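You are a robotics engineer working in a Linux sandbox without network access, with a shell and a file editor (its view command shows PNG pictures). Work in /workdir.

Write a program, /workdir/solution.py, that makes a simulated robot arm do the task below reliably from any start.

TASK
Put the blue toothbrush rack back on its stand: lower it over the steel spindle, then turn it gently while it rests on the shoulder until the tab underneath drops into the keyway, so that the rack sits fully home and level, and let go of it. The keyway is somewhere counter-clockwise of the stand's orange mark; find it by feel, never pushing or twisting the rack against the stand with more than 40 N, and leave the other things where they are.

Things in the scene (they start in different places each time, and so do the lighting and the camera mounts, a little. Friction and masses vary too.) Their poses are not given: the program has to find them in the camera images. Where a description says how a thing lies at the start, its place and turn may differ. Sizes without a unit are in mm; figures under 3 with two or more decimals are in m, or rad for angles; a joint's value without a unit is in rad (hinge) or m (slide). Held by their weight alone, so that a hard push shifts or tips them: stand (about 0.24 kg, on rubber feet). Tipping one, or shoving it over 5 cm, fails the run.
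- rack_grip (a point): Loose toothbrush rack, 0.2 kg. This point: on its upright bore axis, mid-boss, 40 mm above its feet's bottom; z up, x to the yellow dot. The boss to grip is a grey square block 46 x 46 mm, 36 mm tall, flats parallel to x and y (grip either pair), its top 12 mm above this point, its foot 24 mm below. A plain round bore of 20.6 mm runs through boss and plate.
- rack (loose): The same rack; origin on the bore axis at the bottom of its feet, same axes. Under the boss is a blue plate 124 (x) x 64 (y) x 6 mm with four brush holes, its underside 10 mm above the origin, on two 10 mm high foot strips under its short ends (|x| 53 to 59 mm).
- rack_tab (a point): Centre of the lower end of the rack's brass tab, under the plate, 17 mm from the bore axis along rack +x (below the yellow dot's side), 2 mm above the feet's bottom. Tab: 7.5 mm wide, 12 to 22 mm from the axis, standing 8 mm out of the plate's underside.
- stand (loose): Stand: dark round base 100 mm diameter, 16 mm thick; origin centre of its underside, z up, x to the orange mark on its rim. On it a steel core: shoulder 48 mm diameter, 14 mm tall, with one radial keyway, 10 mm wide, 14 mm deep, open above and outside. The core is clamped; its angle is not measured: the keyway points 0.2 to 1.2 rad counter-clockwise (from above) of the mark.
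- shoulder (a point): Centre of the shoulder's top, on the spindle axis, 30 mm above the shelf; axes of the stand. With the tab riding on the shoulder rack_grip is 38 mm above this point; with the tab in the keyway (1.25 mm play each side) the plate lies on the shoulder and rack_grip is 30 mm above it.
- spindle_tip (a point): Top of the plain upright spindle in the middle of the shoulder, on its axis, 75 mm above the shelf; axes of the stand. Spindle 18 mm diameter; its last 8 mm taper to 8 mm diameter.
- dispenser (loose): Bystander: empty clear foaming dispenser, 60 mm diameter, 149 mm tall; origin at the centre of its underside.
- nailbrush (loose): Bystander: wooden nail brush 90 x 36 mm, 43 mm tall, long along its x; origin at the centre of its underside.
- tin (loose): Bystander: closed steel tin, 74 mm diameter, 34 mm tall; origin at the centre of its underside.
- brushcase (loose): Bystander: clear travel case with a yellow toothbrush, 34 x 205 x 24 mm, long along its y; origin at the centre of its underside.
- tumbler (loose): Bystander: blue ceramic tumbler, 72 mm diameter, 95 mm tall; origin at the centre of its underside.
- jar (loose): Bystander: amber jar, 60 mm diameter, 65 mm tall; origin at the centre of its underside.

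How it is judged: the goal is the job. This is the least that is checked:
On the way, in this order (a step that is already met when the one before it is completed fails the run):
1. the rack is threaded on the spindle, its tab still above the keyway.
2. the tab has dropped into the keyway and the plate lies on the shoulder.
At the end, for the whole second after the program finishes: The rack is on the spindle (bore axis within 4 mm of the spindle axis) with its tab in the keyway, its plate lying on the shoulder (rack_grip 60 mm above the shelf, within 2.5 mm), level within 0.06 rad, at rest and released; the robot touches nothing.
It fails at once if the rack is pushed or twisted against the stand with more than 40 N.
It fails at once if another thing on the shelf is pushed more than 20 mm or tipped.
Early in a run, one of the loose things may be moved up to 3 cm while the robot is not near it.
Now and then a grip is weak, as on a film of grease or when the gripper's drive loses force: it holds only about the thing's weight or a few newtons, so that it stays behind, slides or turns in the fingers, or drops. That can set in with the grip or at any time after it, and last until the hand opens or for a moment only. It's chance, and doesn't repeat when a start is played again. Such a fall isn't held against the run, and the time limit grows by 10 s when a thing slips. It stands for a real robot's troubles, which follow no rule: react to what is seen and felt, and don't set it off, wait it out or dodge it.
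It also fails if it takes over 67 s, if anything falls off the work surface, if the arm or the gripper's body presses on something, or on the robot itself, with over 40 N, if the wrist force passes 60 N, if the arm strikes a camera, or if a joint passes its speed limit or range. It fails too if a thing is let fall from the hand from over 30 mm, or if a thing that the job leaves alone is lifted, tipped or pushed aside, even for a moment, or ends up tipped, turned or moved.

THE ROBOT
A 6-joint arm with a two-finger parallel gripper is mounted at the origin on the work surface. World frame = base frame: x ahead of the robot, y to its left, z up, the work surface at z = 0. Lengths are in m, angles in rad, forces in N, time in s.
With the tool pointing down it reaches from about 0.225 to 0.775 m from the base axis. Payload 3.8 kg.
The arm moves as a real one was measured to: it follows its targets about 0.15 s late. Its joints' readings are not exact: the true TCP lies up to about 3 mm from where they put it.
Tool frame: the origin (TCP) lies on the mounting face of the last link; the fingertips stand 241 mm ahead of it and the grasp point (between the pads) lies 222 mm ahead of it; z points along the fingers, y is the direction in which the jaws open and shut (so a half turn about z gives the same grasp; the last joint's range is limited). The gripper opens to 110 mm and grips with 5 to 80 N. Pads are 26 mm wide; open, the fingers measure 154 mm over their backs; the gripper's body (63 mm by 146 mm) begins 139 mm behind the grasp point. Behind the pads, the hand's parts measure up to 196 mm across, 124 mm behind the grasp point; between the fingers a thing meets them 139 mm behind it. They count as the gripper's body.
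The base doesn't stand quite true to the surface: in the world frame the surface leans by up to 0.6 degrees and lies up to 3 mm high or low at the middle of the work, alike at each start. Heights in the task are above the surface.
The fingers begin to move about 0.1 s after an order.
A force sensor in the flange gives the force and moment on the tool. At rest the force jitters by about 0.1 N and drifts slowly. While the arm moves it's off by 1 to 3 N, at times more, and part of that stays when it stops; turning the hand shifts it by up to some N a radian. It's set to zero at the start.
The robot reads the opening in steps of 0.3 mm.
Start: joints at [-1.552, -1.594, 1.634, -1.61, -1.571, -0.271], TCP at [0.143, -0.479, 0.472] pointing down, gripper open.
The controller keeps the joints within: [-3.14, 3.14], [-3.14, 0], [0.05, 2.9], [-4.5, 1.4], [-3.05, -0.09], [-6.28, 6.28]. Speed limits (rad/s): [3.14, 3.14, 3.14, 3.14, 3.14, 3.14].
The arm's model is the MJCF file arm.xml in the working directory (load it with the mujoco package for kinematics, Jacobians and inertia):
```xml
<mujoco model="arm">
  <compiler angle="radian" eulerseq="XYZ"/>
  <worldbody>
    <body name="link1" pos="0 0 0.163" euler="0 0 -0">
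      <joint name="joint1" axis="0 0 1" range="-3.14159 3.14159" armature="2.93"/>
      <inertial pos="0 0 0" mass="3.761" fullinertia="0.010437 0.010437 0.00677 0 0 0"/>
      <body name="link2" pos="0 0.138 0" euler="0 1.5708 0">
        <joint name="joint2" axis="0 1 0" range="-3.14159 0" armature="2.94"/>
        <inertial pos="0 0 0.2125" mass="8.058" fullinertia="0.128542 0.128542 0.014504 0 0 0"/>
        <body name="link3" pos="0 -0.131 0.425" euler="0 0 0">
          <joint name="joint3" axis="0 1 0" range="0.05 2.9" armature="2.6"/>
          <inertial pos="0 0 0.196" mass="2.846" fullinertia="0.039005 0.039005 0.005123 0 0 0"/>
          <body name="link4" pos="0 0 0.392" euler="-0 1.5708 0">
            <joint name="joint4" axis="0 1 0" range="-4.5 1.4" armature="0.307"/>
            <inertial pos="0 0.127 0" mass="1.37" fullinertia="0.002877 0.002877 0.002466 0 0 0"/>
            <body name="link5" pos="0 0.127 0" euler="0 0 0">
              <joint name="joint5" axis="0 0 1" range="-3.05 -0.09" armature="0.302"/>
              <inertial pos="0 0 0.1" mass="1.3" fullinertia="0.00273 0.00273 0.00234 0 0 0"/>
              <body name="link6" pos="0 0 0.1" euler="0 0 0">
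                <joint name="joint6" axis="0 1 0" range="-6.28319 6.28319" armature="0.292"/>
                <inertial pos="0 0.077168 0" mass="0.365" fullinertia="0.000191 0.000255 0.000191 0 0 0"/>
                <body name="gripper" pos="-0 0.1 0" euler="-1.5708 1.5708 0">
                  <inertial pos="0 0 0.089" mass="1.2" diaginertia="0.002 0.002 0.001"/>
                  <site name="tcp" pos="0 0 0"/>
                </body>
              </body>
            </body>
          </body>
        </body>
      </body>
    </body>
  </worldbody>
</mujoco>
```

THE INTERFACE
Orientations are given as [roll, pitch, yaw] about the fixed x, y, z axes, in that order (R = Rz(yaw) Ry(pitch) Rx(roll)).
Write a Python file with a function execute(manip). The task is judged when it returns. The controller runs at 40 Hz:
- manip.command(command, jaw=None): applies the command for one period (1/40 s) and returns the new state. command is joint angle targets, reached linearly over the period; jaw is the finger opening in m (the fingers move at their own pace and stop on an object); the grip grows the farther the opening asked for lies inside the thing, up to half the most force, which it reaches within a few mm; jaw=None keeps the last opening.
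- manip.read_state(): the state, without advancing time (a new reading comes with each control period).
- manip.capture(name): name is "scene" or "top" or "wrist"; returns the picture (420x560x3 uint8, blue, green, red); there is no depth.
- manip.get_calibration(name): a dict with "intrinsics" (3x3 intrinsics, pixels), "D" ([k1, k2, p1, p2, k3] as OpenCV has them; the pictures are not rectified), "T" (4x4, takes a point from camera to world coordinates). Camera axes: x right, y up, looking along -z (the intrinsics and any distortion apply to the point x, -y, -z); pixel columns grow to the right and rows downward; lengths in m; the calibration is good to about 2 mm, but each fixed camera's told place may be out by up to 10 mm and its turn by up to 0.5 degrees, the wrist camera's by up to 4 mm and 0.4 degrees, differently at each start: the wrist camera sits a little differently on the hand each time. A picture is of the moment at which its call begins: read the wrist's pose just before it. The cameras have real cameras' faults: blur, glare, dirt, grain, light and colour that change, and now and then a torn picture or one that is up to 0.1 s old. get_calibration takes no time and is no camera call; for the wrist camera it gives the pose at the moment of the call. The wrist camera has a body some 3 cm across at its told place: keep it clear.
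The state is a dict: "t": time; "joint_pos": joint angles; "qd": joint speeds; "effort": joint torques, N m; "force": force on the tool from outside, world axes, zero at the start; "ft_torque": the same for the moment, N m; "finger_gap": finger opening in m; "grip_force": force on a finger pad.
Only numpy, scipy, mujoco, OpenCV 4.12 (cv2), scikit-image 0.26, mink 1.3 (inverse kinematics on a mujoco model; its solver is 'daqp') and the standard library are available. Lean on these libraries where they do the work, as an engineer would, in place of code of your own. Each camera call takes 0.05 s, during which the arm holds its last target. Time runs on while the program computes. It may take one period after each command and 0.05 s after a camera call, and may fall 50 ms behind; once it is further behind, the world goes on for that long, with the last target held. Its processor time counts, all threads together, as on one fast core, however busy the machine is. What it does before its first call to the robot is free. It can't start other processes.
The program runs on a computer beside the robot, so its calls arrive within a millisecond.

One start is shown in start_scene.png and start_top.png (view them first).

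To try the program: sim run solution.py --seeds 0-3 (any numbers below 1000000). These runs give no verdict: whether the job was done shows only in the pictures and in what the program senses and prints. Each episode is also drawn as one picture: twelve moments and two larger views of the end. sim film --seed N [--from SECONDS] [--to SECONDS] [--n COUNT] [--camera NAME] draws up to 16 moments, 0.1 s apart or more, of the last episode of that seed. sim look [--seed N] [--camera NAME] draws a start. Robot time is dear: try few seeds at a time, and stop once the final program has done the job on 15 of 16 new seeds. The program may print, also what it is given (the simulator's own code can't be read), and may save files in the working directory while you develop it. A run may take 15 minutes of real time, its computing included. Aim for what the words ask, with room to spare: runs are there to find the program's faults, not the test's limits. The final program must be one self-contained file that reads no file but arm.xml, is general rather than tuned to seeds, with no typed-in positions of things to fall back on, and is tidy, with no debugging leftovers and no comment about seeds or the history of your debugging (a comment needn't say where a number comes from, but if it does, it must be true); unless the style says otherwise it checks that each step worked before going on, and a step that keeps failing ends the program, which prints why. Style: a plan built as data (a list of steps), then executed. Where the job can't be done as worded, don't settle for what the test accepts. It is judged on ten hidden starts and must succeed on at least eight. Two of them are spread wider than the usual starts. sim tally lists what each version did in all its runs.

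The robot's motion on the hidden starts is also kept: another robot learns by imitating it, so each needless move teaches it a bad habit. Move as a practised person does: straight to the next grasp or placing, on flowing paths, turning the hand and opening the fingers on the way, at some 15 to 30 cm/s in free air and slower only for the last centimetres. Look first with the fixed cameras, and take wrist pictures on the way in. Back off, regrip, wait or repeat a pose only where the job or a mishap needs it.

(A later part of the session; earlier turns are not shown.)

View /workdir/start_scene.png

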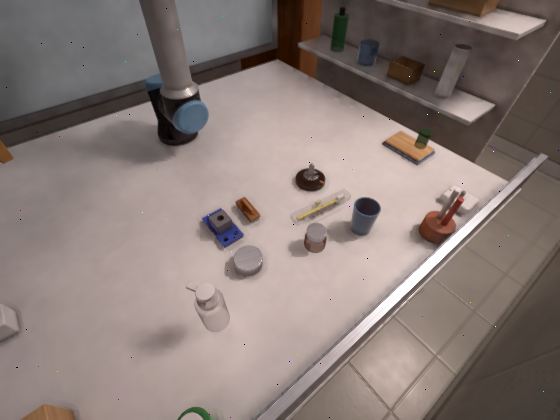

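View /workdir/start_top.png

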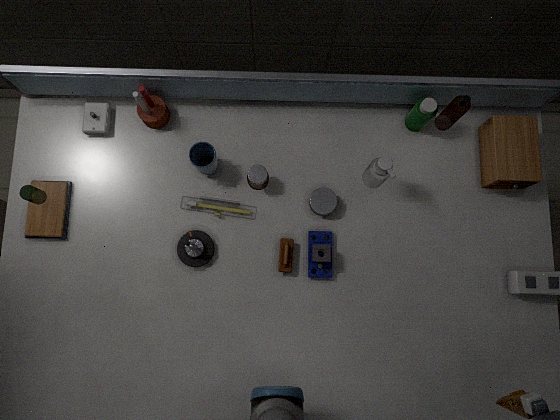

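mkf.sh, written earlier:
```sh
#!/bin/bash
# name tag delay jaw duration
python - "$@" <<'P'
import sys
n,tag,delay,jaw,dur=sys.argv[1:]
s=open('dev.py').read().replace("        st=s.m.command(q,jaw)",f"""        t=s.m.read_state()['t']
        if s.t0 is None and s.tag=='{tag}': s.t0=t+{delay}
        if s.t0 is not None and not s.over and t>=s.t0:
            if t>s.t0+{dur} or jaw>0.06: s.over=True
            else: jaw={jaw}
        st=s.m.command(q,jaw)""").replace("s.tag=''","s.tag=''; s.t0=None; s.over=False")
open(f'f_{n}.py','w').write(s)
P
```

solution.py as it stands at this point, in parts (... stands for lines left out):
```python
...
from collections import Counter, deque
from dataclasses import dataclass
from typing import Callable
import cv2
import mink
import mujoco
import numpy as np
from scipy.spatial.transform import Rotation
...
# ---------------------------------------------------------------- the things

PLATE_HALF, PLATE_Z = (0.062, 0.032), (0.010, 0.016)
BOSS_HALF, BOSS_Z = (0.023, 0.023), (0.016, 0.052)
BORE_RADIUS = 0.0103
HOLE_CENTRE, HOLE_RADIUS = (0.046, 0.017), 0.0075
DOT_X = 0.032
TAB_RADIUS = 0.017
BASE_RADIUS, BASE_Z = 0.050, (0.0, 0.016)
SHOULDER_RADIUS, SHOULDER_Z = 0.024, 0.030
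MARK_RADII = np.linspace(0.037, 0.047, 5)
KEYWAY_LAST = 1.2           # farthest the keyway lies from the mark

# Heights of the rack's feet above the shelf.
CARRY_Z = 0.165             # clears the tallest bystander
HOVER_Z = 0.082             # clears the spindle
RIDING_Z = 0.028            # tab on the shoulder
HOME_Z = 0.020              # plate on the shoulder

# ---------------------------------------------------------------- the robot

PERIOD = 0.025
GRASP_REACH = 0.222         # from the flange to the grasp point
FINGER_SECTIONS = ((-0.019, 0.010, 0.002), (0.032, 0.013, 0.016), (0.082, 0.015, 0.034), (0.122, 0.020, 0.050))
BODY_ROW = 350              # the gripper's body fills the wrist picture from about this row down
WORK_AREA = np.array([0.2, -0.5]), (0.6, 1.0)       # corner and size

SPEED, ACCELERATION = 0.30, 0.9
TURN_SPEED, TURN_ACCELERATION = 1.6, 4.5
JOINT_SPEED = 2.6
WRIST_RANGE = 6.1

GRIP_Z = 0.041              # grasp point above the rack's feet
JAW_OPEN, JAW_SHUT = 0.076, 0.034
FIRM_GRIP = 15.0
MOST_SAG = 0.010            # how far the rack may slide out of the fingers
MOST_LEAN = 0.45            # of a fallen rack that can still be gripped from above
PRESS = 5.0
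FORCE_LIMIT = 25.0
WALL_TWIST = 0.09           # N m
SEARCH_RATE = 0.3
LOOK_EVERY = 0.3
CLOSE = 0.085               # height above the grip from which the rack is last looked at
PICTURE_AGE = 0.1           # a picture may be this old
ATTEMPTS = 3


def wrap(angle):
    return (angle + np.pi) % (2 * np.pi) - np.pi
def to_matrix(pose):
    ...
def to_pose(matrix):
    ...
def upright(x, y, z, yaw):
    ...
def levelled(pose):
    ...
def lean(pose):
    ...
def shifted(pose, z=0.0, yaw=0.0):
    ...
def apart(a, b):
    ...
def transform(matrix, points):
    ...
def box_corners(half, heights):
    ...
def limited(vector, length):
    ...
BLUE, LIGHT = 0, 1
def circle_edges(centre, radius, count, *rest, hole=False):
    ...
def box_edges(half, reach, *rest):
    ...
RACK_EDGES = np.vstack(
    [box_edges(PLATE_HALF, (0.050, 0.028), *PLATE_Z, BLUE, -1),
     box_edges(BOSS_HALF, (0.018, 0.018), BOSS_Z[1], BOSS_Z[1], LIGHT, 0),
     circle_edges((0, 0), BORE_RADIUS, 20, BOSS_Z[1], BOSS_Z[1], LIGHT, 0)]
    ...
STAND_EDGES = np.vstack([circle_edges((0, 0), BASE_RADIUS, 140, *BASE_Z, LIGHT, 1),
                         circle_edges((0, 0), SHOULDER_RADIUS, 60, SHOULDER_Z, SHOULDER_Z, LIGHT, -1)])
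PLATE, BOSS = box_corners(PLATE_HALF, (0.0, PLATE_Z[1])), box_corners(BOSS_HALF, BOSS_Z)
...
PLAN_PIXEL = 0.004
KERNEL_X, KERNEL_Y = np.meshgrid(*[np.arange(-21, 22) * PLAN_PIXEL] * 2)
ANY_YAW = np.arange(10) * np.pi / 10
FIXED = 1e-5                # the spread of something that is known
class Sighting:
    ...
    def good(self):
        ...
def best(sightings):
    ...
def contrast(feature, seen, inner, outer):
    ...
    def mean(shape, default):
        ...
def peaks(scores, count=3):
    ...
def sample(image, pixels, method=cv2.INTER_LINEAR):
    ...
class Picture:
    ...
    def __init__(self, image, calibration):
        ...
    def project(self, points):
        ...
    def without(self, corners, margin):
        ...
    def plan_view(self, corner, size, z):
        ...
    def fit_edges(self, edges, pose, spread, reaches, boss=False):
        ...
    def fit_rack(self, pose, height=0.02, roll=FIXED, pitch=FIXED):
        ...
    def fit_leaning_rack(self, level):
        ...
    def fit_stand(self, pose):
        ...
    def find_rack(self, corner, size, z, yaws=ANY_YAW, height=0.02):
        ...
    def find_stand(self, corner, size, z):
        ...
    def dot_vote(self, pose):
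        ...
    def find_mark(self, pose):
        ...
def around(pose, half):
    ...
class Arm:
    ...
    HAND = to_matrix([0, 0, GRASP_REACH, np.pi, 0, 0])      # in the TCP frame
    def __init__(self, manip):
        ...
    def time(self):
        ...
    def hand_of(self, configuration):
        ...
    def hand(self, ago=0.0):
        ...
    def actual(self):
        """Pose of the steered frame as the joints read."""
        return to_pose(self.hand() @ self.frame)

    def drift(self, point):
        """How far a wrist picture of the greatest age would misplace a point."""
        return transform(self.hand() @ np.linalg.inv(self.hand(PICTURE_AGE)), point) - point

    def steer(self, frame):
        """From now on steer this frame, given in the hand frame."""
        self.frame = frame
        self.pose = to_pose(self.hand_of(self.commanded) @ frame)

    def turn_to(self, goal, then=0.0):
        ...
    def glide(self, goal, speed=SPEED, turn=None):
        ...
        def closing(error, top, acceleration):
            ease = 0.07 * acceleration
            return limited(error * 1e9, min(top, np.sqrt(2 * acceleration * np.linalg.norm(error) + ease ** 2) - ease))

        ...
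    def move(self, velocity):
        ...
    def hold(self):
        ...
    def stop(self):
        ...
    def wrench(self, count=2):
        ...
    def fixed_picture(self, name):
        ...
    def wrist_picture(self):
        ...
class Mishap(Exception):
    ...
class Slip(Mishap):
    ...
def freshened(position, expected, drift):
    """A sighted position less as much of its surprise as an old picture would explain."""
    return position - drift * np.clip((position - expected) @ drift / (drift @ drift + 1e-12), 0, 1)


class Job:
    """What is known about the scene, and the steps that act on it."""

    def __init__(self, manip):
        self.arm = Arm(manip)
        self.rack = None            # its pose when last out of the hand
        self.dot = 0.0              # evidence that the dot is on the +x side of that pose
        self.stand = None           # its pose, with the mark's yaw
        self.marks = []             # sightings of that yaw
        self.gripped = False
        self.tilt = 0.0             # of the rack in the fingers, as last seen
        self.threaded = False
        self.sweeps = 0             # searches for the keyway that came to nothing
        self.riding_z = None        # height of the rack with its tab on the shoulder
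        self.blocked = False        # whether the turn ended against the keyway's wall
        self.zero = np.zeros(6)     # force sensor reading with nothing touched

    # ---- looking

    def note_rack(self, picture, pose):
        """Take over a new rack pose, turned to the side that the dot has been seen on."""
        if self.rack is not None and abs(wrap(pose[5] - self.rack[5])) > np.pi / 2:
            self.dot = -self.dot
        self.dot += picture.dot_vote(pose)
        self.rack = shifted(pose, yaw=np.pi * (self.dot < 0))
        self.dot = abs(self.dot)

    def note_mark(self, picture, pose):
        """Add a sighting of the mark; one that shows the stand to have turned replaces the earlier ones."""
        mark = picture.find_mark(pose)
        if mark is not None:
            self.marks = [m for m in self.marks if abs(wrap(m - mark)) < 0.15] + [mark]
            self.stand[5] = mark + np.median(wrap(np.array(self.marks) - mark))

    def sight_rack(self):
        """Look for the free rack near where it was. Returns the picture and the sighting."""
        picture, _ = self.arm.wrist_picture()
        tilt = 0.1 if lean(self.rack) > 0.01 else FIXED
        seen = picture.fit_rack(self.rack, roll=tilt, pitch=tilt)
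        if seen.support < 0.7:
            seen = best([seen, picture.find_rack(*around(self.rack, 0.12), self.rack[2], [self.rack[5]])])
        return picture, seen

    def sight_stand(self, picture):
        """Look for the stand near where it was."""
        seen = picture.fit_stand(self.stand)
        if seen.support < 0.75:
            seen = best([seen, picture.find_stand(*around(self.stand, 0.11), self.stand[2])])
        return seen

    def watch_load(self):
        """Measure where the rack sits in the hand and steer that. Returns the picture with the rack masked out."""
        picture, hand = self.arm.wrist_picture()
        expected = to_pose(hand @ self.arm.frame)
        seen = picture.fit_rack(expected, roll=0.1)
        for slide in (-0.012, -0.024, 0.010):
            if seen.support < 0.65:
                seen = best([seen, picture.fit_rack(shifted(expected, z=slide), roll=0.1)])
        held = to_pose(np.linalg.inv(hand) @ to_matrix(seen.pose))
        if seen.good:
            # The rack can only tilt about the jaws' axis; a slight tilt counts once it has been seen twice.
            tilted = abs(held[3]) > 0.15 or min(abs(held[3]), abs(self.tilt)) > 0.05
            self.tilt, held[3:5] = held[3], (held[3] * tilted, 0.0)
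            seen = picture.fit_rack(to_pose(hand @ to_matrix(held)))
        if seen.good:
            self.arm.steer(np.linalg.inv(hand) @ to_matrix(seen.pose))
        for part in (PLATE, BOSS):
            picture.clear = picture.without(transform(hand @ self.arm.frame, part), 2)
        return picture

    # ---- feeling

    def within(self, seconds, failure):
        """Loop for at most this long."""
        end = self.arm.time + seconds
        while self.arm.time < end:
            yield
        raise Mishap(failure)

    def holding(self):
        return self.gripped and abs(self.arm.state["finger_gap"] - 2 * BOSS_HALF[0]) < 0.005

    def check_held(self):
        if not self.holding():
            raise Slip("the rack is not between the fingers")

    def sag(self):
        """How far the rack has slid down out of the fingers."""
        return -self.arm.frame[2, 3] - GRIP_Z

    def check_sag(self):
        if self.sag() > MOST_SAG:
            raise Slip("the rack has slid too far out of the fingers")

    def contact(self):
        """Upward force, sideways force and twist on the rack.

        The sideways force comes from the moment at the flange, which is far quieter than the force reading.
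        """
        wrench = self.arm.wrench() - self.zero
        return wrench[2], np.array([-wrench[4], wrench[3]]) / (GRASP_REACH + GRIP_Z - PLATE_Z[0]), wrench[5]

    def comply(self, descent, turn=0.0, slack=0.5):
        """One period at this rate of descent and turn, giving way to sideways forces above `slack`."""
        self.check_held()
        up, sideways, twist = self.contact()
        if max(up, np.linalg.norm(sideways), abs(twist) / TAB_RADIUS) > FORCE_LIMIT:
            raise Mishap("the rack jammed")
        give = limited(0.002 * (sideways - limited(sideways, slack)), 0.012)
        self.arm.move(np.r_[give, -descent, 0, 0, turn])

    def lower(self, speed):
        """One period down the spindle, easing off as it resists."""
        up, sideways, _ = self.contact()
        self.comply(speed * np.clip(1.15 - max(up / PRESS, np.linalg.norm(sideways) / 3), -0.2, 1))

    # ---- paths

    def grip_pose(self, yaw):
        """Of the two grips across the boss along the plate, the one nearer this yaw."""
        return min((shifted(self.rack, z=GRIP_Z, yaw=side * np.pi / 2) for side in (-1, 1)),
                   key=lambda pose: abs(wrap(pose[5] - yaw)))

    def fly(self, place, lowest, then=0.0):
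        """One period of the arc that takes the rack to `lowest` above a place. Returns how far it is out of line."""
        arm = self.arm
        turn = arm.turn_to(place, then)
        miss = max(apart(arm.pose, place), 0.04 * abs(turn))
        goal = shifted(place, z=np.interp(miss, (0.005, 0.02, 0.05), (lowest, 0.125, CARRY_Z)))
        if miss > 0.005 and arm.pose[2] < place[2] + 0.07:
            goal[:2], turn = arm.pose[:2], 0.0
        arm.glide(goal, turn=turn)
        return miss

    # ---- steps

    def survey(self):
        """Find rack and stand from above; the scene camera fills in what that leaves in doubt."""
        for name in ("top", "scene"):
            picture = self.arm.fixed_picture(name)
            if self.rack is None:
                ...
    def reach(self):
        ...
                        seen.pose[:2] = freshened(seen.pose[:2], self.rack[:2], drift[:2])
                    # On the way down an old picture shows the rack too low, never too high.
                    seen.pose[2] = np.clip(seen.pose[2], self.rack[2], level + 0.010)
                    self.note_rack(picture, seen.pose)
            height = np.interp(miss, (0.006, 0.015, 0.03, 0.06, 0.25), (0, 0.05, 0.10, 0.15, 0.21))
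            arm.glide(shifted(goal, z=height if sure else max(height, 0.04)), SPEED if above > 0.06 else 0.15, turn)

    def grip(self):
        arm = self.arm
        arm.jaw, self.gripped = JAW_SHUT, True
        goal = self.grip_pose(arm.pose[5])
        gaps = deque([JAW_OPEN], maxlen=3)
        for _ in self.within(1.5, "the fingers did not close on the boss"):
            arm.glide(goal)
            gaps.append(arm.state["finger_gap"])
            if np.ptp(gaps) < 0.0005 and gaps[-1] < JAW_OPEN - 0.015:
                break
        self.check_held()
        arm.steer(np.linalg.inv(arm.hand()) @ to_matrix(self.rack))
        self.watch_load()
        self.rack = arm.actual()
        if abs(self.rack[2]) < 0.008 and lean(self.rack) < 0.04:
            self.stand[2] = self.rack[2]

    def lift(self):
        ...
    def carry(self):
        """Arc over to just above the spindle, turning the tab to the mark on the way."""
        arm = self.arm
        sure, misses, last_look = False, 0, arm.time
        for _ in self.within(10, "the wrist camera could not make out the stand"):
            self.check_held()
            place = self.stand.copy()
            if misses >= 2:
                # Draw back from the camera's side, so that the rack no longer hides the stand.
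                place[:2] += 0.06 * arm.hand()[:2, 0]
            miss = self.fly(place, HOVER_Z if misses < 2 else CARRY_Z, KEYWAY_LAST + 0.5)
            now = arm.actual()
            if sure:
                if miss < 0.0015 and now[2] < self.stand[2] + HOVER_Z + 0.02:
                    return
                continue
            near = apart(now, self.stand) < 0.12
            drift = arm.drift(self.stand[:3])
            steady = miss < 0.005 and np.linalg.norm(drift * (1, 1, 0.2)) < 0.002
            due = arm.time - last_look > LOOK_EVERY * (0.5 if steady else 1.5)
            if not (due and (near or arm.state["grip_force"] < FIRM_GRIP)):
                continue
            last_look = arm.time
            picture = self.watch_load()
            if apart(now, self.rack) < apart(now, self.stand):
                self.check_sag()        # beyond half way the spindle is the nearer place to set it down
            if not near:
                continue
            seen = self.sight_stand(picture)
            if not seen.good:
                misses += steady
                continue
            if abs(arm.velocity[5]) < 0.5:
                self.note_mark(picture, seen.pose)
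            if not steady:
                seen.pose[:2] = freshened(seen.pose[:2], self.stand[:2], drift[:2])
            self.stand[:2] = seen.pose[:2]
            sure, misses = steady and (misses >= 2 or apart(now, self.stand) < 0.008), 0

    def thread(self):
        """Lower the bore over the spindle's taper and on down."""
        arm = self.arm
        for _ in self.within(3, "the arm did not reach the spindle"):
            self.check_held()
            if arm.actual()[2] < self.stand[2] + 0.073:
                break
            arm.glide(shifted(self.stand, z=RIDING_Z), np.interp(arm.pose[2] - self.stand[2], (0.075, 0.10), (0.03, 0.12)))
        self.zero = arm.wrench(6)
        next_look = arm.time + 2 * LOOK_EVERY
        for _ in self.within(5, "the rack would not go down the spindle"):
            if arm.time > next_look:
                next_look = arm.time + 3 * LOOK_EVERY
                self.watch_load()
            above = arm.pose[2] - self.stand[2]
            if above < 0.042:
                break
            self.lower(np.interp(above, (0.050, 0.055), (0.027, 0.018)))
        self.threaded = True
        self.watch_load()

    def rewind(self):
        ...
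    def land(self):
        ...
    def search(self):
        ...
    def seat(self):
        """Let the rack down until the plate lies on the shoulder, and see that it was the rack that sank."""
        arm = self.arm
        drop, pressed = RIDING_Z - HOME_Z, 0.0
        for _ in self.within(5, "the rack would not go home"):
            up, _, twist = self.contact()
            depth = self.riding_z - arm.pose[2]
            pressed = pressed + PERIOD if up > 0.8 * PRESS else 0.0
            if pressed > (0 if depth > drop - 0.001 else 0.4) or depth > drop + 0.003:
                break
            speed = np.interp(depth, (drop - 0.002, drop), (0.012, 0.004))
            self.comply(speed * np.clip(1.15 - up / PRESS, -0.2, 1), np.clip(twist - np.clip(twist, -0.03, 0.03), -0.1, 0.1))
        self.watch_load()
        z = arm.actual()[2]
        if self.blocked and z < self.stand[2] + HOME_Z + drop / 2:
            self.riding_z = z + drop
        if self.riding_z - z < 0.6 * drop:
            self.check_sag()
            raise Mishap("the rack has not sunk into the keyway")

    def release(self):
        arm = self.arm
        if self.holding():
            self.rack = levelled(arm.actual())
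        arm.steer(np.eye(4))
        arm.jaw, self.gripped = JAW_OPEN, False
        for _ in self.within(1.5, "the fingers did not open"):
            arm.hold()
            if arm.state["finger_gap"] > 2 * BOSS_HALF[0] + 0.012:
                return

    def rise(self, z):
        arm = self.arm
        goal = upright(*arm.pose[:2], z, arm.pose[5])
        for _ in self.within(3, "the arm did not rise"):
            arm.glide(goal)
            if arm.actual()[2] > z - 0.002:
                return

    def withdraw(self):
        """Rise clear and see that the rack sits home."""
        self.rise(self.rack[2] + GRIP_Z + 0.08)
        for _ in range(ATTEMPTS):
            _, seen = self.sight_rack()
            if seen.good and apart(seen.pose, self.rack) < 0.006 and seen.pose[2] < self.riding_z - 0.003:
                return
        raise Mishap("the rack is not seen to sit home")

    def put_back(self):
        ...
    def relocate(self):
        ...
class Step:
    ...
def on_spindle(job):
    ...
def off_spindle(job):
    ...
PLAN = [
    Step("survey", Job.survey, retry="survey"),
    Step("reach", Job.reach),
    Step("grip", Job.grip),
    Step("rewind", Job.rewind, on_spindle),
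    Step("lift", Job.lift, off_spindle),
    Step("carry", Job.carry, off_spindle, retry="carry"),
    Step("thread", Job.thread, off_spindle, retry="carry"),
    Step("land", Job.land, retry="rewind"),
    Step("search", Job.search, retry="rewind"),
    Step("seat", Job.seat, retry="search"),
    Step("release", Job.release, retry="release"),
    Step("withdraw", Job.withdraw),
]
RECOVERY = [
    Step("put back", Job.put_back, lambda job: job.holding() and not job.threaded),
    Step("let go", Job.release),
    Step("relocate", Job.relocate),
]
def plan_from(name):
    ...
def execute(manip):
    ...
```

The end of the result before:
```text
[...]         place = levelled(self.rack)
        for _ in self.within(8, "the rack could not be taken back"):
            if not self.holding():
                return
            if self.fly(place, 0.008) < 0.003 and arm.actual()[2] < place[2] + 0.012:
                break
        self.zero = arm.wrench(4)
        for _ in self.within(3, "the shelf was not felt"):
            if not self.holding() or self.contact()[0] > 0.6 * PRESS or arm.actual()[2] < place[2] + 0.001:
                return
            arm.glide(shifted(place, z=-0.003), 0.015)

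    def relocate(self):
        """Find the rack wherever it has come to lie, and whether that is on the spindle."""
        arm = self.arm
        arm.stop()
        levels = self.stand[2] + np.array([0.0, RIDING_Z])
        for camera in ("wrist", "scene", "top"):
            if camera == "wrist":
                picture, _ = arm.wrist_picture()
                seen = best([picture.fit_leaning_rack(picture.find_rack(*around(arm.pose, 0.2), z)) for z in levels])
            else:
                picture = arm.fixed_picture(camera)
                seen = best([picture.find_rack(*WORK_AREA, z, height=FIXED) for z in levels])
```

```bash
cd /workdir; python - <<'E'
s=open('solution.py').read()
def rp(a,b):
    global s
    assert a in s,a
    s=s.replace(a,b)
rp('''            ease = 0.07 * acceleration
            return limited(error * 1e9, min(top, np.sqrt(2 * acceleration * np.linalg.norm(error) + ease ** 2) - ease))
''','''            distance, ease = np.linalg.norm(error) + 1e-12, 0.07 * acceleration
            return error / distance * min(top, np.sqrt(2 * acceleration * distance + ease ** 2) - ease)
''')
rp('''    def steer(self, frame):''','''    def turn_drift(self):
        """How far such a picture would misjudge a yaw."""
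        return abs(to_pose(self.hand() @ np.linalg.inv(self.hand(PICTURE_AGE)))[5])

    def steer(self, frame):''')
rp("if abs(arm.velocity[5]) < 0.5:","if arm.turn_drift() < 0.04:")
rp('''            arm.glide(shifted(self.stand, z=RIDING_Z), np.interp(arm.pose[2] - self.stand[2], (0.075, 0.10), (0.03, 0.12)))
''','''            speed = np.interp(arm.pose[2] - self.stand[2], (0.075, 0.10), (0.03, 0.12))
            arm.glide(shifted(self.stand, z=RIDING_Z), speed)
''')
rp('''            self.comply(speed * np.clip(1.15 - up / PRESS, -0.2, 1), np.clip(twist - np.clip(twist, -0.03, 0.03), -0.1, 0.1))
''','''            untwist = np.clip(twist - np.clip(twist, -0.03, 0.03), -0.1, 0.1)
            self.comply(speed * np.clip(1.15 - up / PRESS, -0.2, 1), untwist)
''')
rp("FINGER_SECTIONS =","# A finger's outline, for masking: height above the grasp point, half width, thickness.\nFINGER_SECTIONS =")
rp("FIRM_GRIP = 15.0\n","FIRM_GRIP = 15.0            # least pad force of a sound grip\n")
rp("PRESS = 5.0\n","PRESS = 5.0                 # of the tab on the shoulder\n")
rp("FORCE_LIMIT = 25.0\n","FORCE_LIMIT = 25.0          # against the stand, at which a step is broken off\n")
rp("WALL_TWIST = 0.09           # N m","WALL_TWIST = 0.09           # N m, of the tab against the keyway's wall")
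rp("SEARCH_RATE = 0.3\n","SEARCH_RATE = 0.3           # rad/s\n")
rp("LOOK_EVERY = 0.3\n","LOOK_EVERY = 0.3            # s between wrist pictures\n")
rp("TAB_RADIUS = 0.017\n","TAB_RADIUS = 0.017          # from the bore axis to the tab's middle\n")
rp('''    def grip(self):
''','''    def grip(self):
        """Close on the boss and see how the rack sits; where it stood gives the shelf's height."""
''')
rp('''    def release(self):
''','''    def release(self):
        """Open the fingers where they are."""
''')
rise=s[s.index("    def rise(self, z):"):s.index("    def withdraw(self):")]
s=s.replace(rise,"").replace("    # ---- steps\n",rise+"    # ---- steps\n")
open('solution.py','w').write(s)
E
awk 'length>120' solution.py; tail -72 solution.py; sim run solution.py --seeds 2000-2007 | grep -v printed
```

```text
                self.dot = min(self.dot, 0.1)
                self.note_rack(picture, seen.pose)
                self.threaded = apart(self.rack, self.stand) < 0.02 and self.rack[2] > self.stand[2] + 0.012
                return
        self.rise(CARRY_Z + 0.07)
        raise Mishap("the rack is not seen standing upright anywhere")


# ---------------------------------------------------------------- the plan

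@dataclass(frozen=True)
class Step:
    name: str
    run: Callable[[Job], None]
    needed: Callable[[Job], bool] = lambda job: True
    retry: str = ""             # the step to go back to if this one fails; none: let go and grip afresh


def on_spindle(job):
    return job.threaded


def off_spindle(job):
    return not job.threaded


PLAN = [
    Step("survey", Job.survey, retry="survey"),
    Step("reach", Job.reach),
    Step("grip", Job.grip),
    Step("rewind", Job.rewind, on_spindle),
    Step("lift", Job.lift, off_spindle),
    Step("carry", Job.carry, off_spindle, retry="carry"),
    Step("thread", Job.thread, off_spindle, retry="carry"),
    Step("land", Job.land, retry="rewind"),
    Step("search", Job.search, retry="rewind"),
    Step("seat", Job.seat, retry="search"),
    Step("release", Job.release, retry="release"),
    Step("withdraw", Job.withdraw),
]
RECOVERY = [
    Step("put back", Job.put_back, lambda job: job.holding() and not job.threaded),
    Step("let go", Job.release),
    Step("relocate", Job.relocate),
]


def plan_from(name):
    return PLAN[[step.name for step in PLAN].index(name):]


def execute(manip):
    job = Job(manip)
    steps, failures = deque(PLAN), Counter()
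    while steps:
        step = steps.popleft()
        if not step.needed(job):
            continue
        try:
            step.run(job)
        except Mishap as mishap:
            failures[step.name] += 1
            print(f"{job.arm.time:.1f} s, {step.name}: {mishap}")
            if failures[step.name] == ATTEMPTS:
                job.arm.stop()
                print(f"Giving up: '{step.name}' failed {ATTEMPTS} times.")
                return
            if step.retry and not isinstance(mishap, Slip):
                steps = deque(plan_from(step.retry))
            else:
                steps = deque(RECOVERY + plan_from("reach"))
    print(f"{job.arm.time:.1f} s: the rack sits home on its stand.")
seed 2000: ran (13.55 s, 0.1 s of it while the program computed)
  peaks (forces smoothed over 0.04 s; joint_speed as a share of its limit): {'wrist_N': 6.41, 'joint_speed': 0.29}
    12.2 s: the rack sits home on its stand.
seed 2001: ran (15.84 s, 0.07 s of it while the program computed)
  peaks (forces smoothed over 0.04 s; joint_speed as a share of its limit): {'wrist_N': 7.69, 'joint_speed': 0.7}
    14.5 s: the rack sits home on its stand.
seed 2002: ran (14.93 s, 0.06 s of it while the program computed)
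  peaks (forces smoothed over 0.04 s; joint_speed as a share of its limit): {'wrist_N': 6.75, 'joint_speed': 0.7}
    13.6 s: the rack sits home on its stand.
seed 2003: ran (15.75 s, 0.1 s of it while the program computed)
  peaks (forces smoothed over 0.04 s; joint_speed as a share of its limit): {'wrist_N': 8.88, 'joint_speed': 0.66}
    14.4 s: the rack sits home on its stand.
seed 2004: ran (14.93 s, 0.08 s of it while the program computed)
  peaks (forces smoothed over 0.04 s; joint_speed as a share of its limit): {'wrist_N': 5.58, 'joint_speed': 0.4}
    13.6 s: the rack sits home on its stand.
seed 2005: ran (14.98 s, 0.06 s of it while the program computed)
  peaks (forces smoothed over 0.04 s; joint_speed as a share of its limit): {'wrist_N': 9.41, 'joint_speed': 0.3}
    13.6 s: the rack sits home on its stand.
seed 2006: ran (17.27 s, 0.1 s of it while the program computed)
  peaks (forces smoothed over 0.04 s; joint_speed as a share of its limit): {'wrist_N': 9.73, 'joint_speed': 0.31}
    15.9 s: the rack sits home on its stand.
seed 2007: ran (14.06 s, 0.08 s of it while the program computed)
  peaks (forces smoothed over 0.04 s; joint_speed as a share of its limit): {'wrist_N': 8.19, 'joint_speed': 0.35}
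    12.7 s: the rack sits home on its stand.
seed 2000 drawn, picture: /workdir/pics/film_42_2000.png
seed 2001 drawn, picture: /workdir/pics/film_42_2001.png
seed 2002 drawn, picture: /workdir/pics/film_42_2002.png
seed 2003 drawn, picture: /workdir/pics/film_42_2003.png
seed 2004 drawn, picture: /workdir/pics/film_42_2004.png
seed 2005 drawn, picture: /workdir/pics/film_42_2005.png
seed 2006 drawn, picture: /workdir/pics/film_42_2006.png
seed 2007 drawn, picture: /workdir/pics/film_42_2007.png
8 run
```

```bash
cd /workdir; sim run solution.py --seeds 2008-2015 | grep -v "printed\|drawn"; python - <<'E'
import cv2,glob,numpy as np
T=[];U=[]
for s in range(2000,2016):
    im=cv2.imread(sorted(glob.glob(f'pics/film_*_{s}.png'))[-1])
    T.append(cv2.resize(im[830:970,215:385],(400,330),interpolation=cv2.INTER_CUBIC))
    a=im[0:225,0:300].astype(int); b=im[450:675,900:1200]
    U.append(cv2.resize(np.hstack([im[40:200,70:270],im[490:650,970:1170]]),None,fx=1.05,fy=1.05))
cv2.imwrite('t.png',np.vstack([np.hstack(T[i:i+4]) for i in range(0,16,4)]))
cv2.imwrite('u.png',cv2.resize(np.vstack([np.hstack(U[i:i+4]) for i in range(0,16,4)]),None,fx=1.15,fy=1.15))
E
```

View /workdir/t.png

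View /workdir/u.png

```text
seed 2008: ran (15.6 s, 0.05 s of it while the program computed)
  peaks (forces smoothed over 0.04 s; joint_speed as a share of its limit): {'wrist_N': 5.8, 'joint_speed': 0.66}
    14.2 s: the rack sits home on its stand.
seed 2009: ran (14.46 s, 0.06 s of it while the program computed)
  peaks (forces smoothed over 0.04 s; joint_speed as a share of its limit): {'wrist_N': 7.04, 'joint_speed': 0.4}
    13.1 s: the rack sits home on its stand.
seed 2010: ran (15.95 s, 0.07 s of it while the program computed)
  peaks (forces smoothed over 0.04 s; joint_speed as a share of its limit): {'wrist_N': 4.24, 'joint_speed': 0.29}
    14.6 s: the rack sits home on its stand.
seed 2011: ran (14.72 s, 0.05 s of it while the program computed)
  peaks (forces smoothed over 0.04 s; joint_speed as a share of its limit): {'wrist_N': 5.82, 'joint_speed': 0.72}
    13.4 s: the rack sits home on its stand.
seed 2012: ran (15.47 s, 0.07 s of it while the program computed)
  peaks (forces smoothed over 0.04 s; joint_speed as a share of its limit): {'wrist_N': 6.31, 'joint_speed': 0.54}
    14.1 s: the rack sits home on its stand.
seed 2013: ran (15.22 s, 0.07 s of it while the program computed)
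  peaks (forces smoothed over 0.04 s; joint_speed as a share of its limit): {'wrist_N': 7.32, 'joint_speed': 0.39}
    13.9 s: the rack sits home on its stand.
seed 2014: ran (17.34 s, 0.09 s of it while the program computed)
  peaks (forces smoothed over 0.04 s; joint_speed as a share of its limit): {'wrist_N': 6.45, 'joint_speed': 0.36}
    16.0 s: the rack sits home on its stand.
seed 2015: ran (16.42 s, 0.05 s of it while the program computed)
  peaks (forces smoothed over 0.04 s; joint_speed as a share of its limit): {'wrist_N': 8.28, 'joint_speed': 0.64}
    15.1 s: the rack sits home on its stand.
8 run
```

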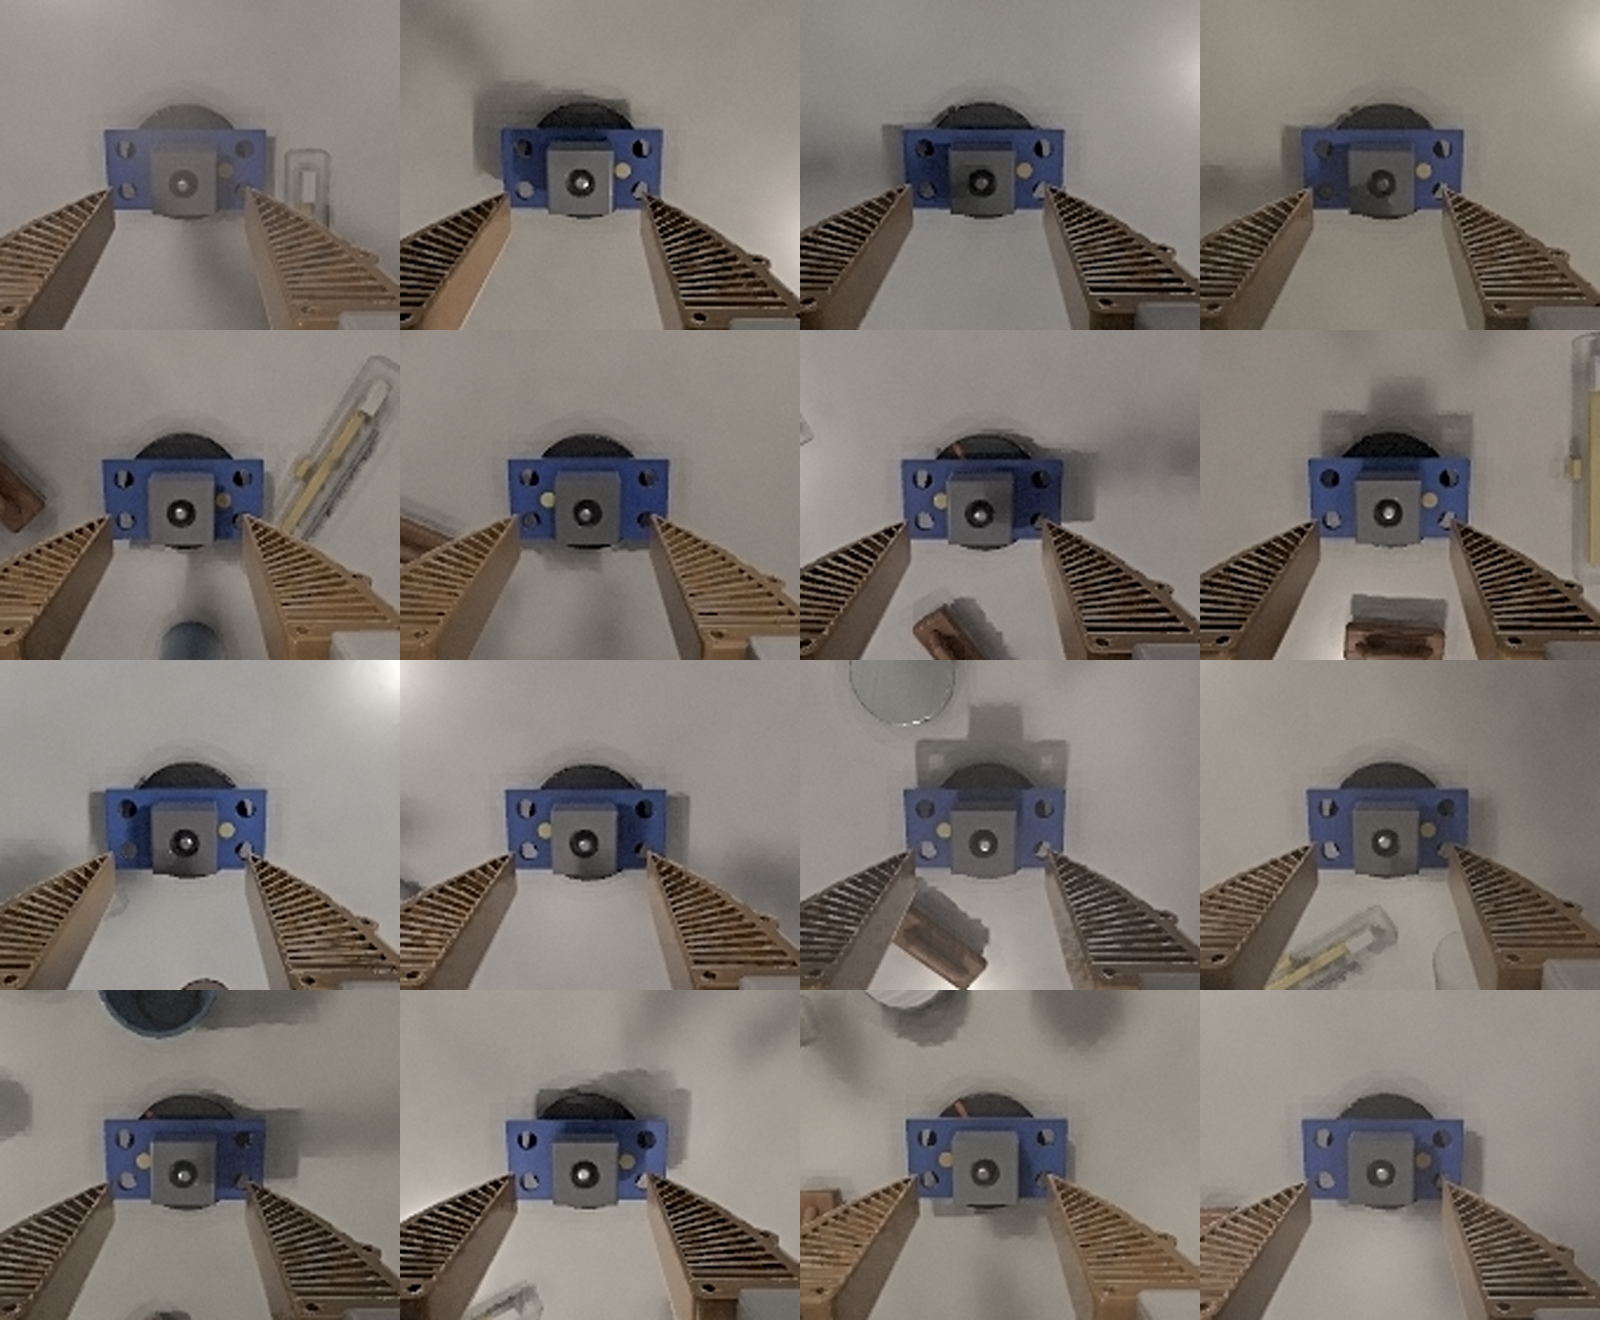

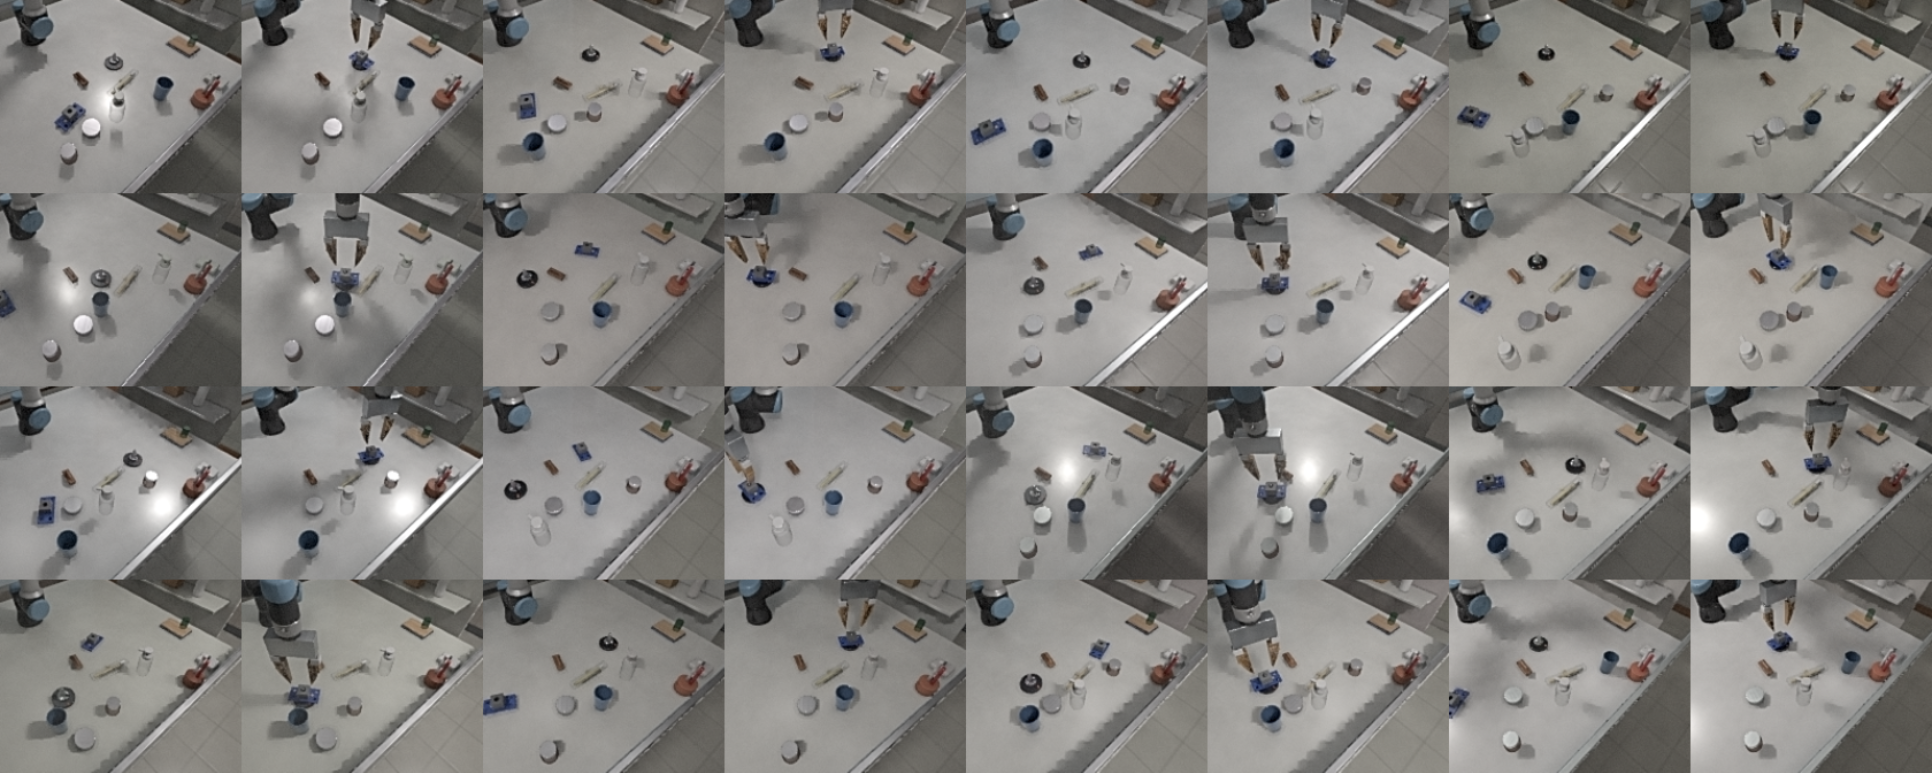

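```bash
cd /workdir; sim tally | tail -40; mkdir -p dev; mv probe* t_*.py t[0-9].py f_*.py dev.py rep.py st.py tr.py pl.py vision.py sol_dbg.py mkf.sh o*.txt tf.txt *.pkl m?.png t.png u.png rec looks dev/ 2>/dev/null; rm -rf __pycache__; ls; grep -ci "dbg\|seed" solution.py
```

```text
versions 1-1: 1 runs
version 2, probe2.py: 1 runs, on seeds 0; peak wrist force 2 N, highest fall 0 mm, largest shift of a thing to be left alone 0 mm
version 3, dev.py: 19 runs, on seeds 0,8,11,20,37,39,100-104,120-126; peak wrist force 22 N, highest fall 0 mm, largest shift of a thing to be left alone 0 mm
version 4, f_stay.py: 1 runs, on seeds 105; peak wrist force 10 N, highest fall 0 mm, largest shift of a thing to be left alone 0 mm
version 5, f_drop.py: 1 runs, on seeds 106; peak wrist force 10 N, highest fall 89 mm, largest shift of a thing to be left alone 21 mm
version 6, f_srch.py: 1 runs, on seeds 107; peak wrist force 13 N, highest fall 0 mm, largest shift of a thing to be left alone 0 mm
version 7, f_thr.py: 2 runs, on seeds 108; peak wrist force 14 N, highest fall 20 mm, largest shift of a thing to be left alone 0 mm
version 8, f_drop2.py: 2 runs, on seeds 109-110; peak wrist force 7 N, highest fall 128 mm, largest shift of a thing to be left alone 0 mm
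version 9, f_srch.py: 2 runs, on seeds 111,128; peak wrist force 9 N, highest fall 1 mm, largest shift of a thing to be left alone 0 mm
version 10, f_drop3.py: 2 runs, on seeds 101,112; peak wrist force 69 N, highest fall 70 mm, largest shift of a thing to be left alone 0 mm
version 11, f_stay.py: 1 runs, on seeds 127; peak wrist force 7 N, highest fall 0 mm, largest shift of a thing to be left alone 0 mm
version 12, f_drop3.py: 1 runs, on seeds 129; peak wrist force 7 N, highest fall 25 mm, largest shift of a thing to be left alone 0 mm
version 13, solution.py as it stands: 16 runs, on seeds 2000-2015; peak wrist force 10 N, highest fall 0 mm, largest shift of a thing to be left alone 0 mm
arm.xml
dev
pics
solution.py
start_scene.png
start_top.png
0
```

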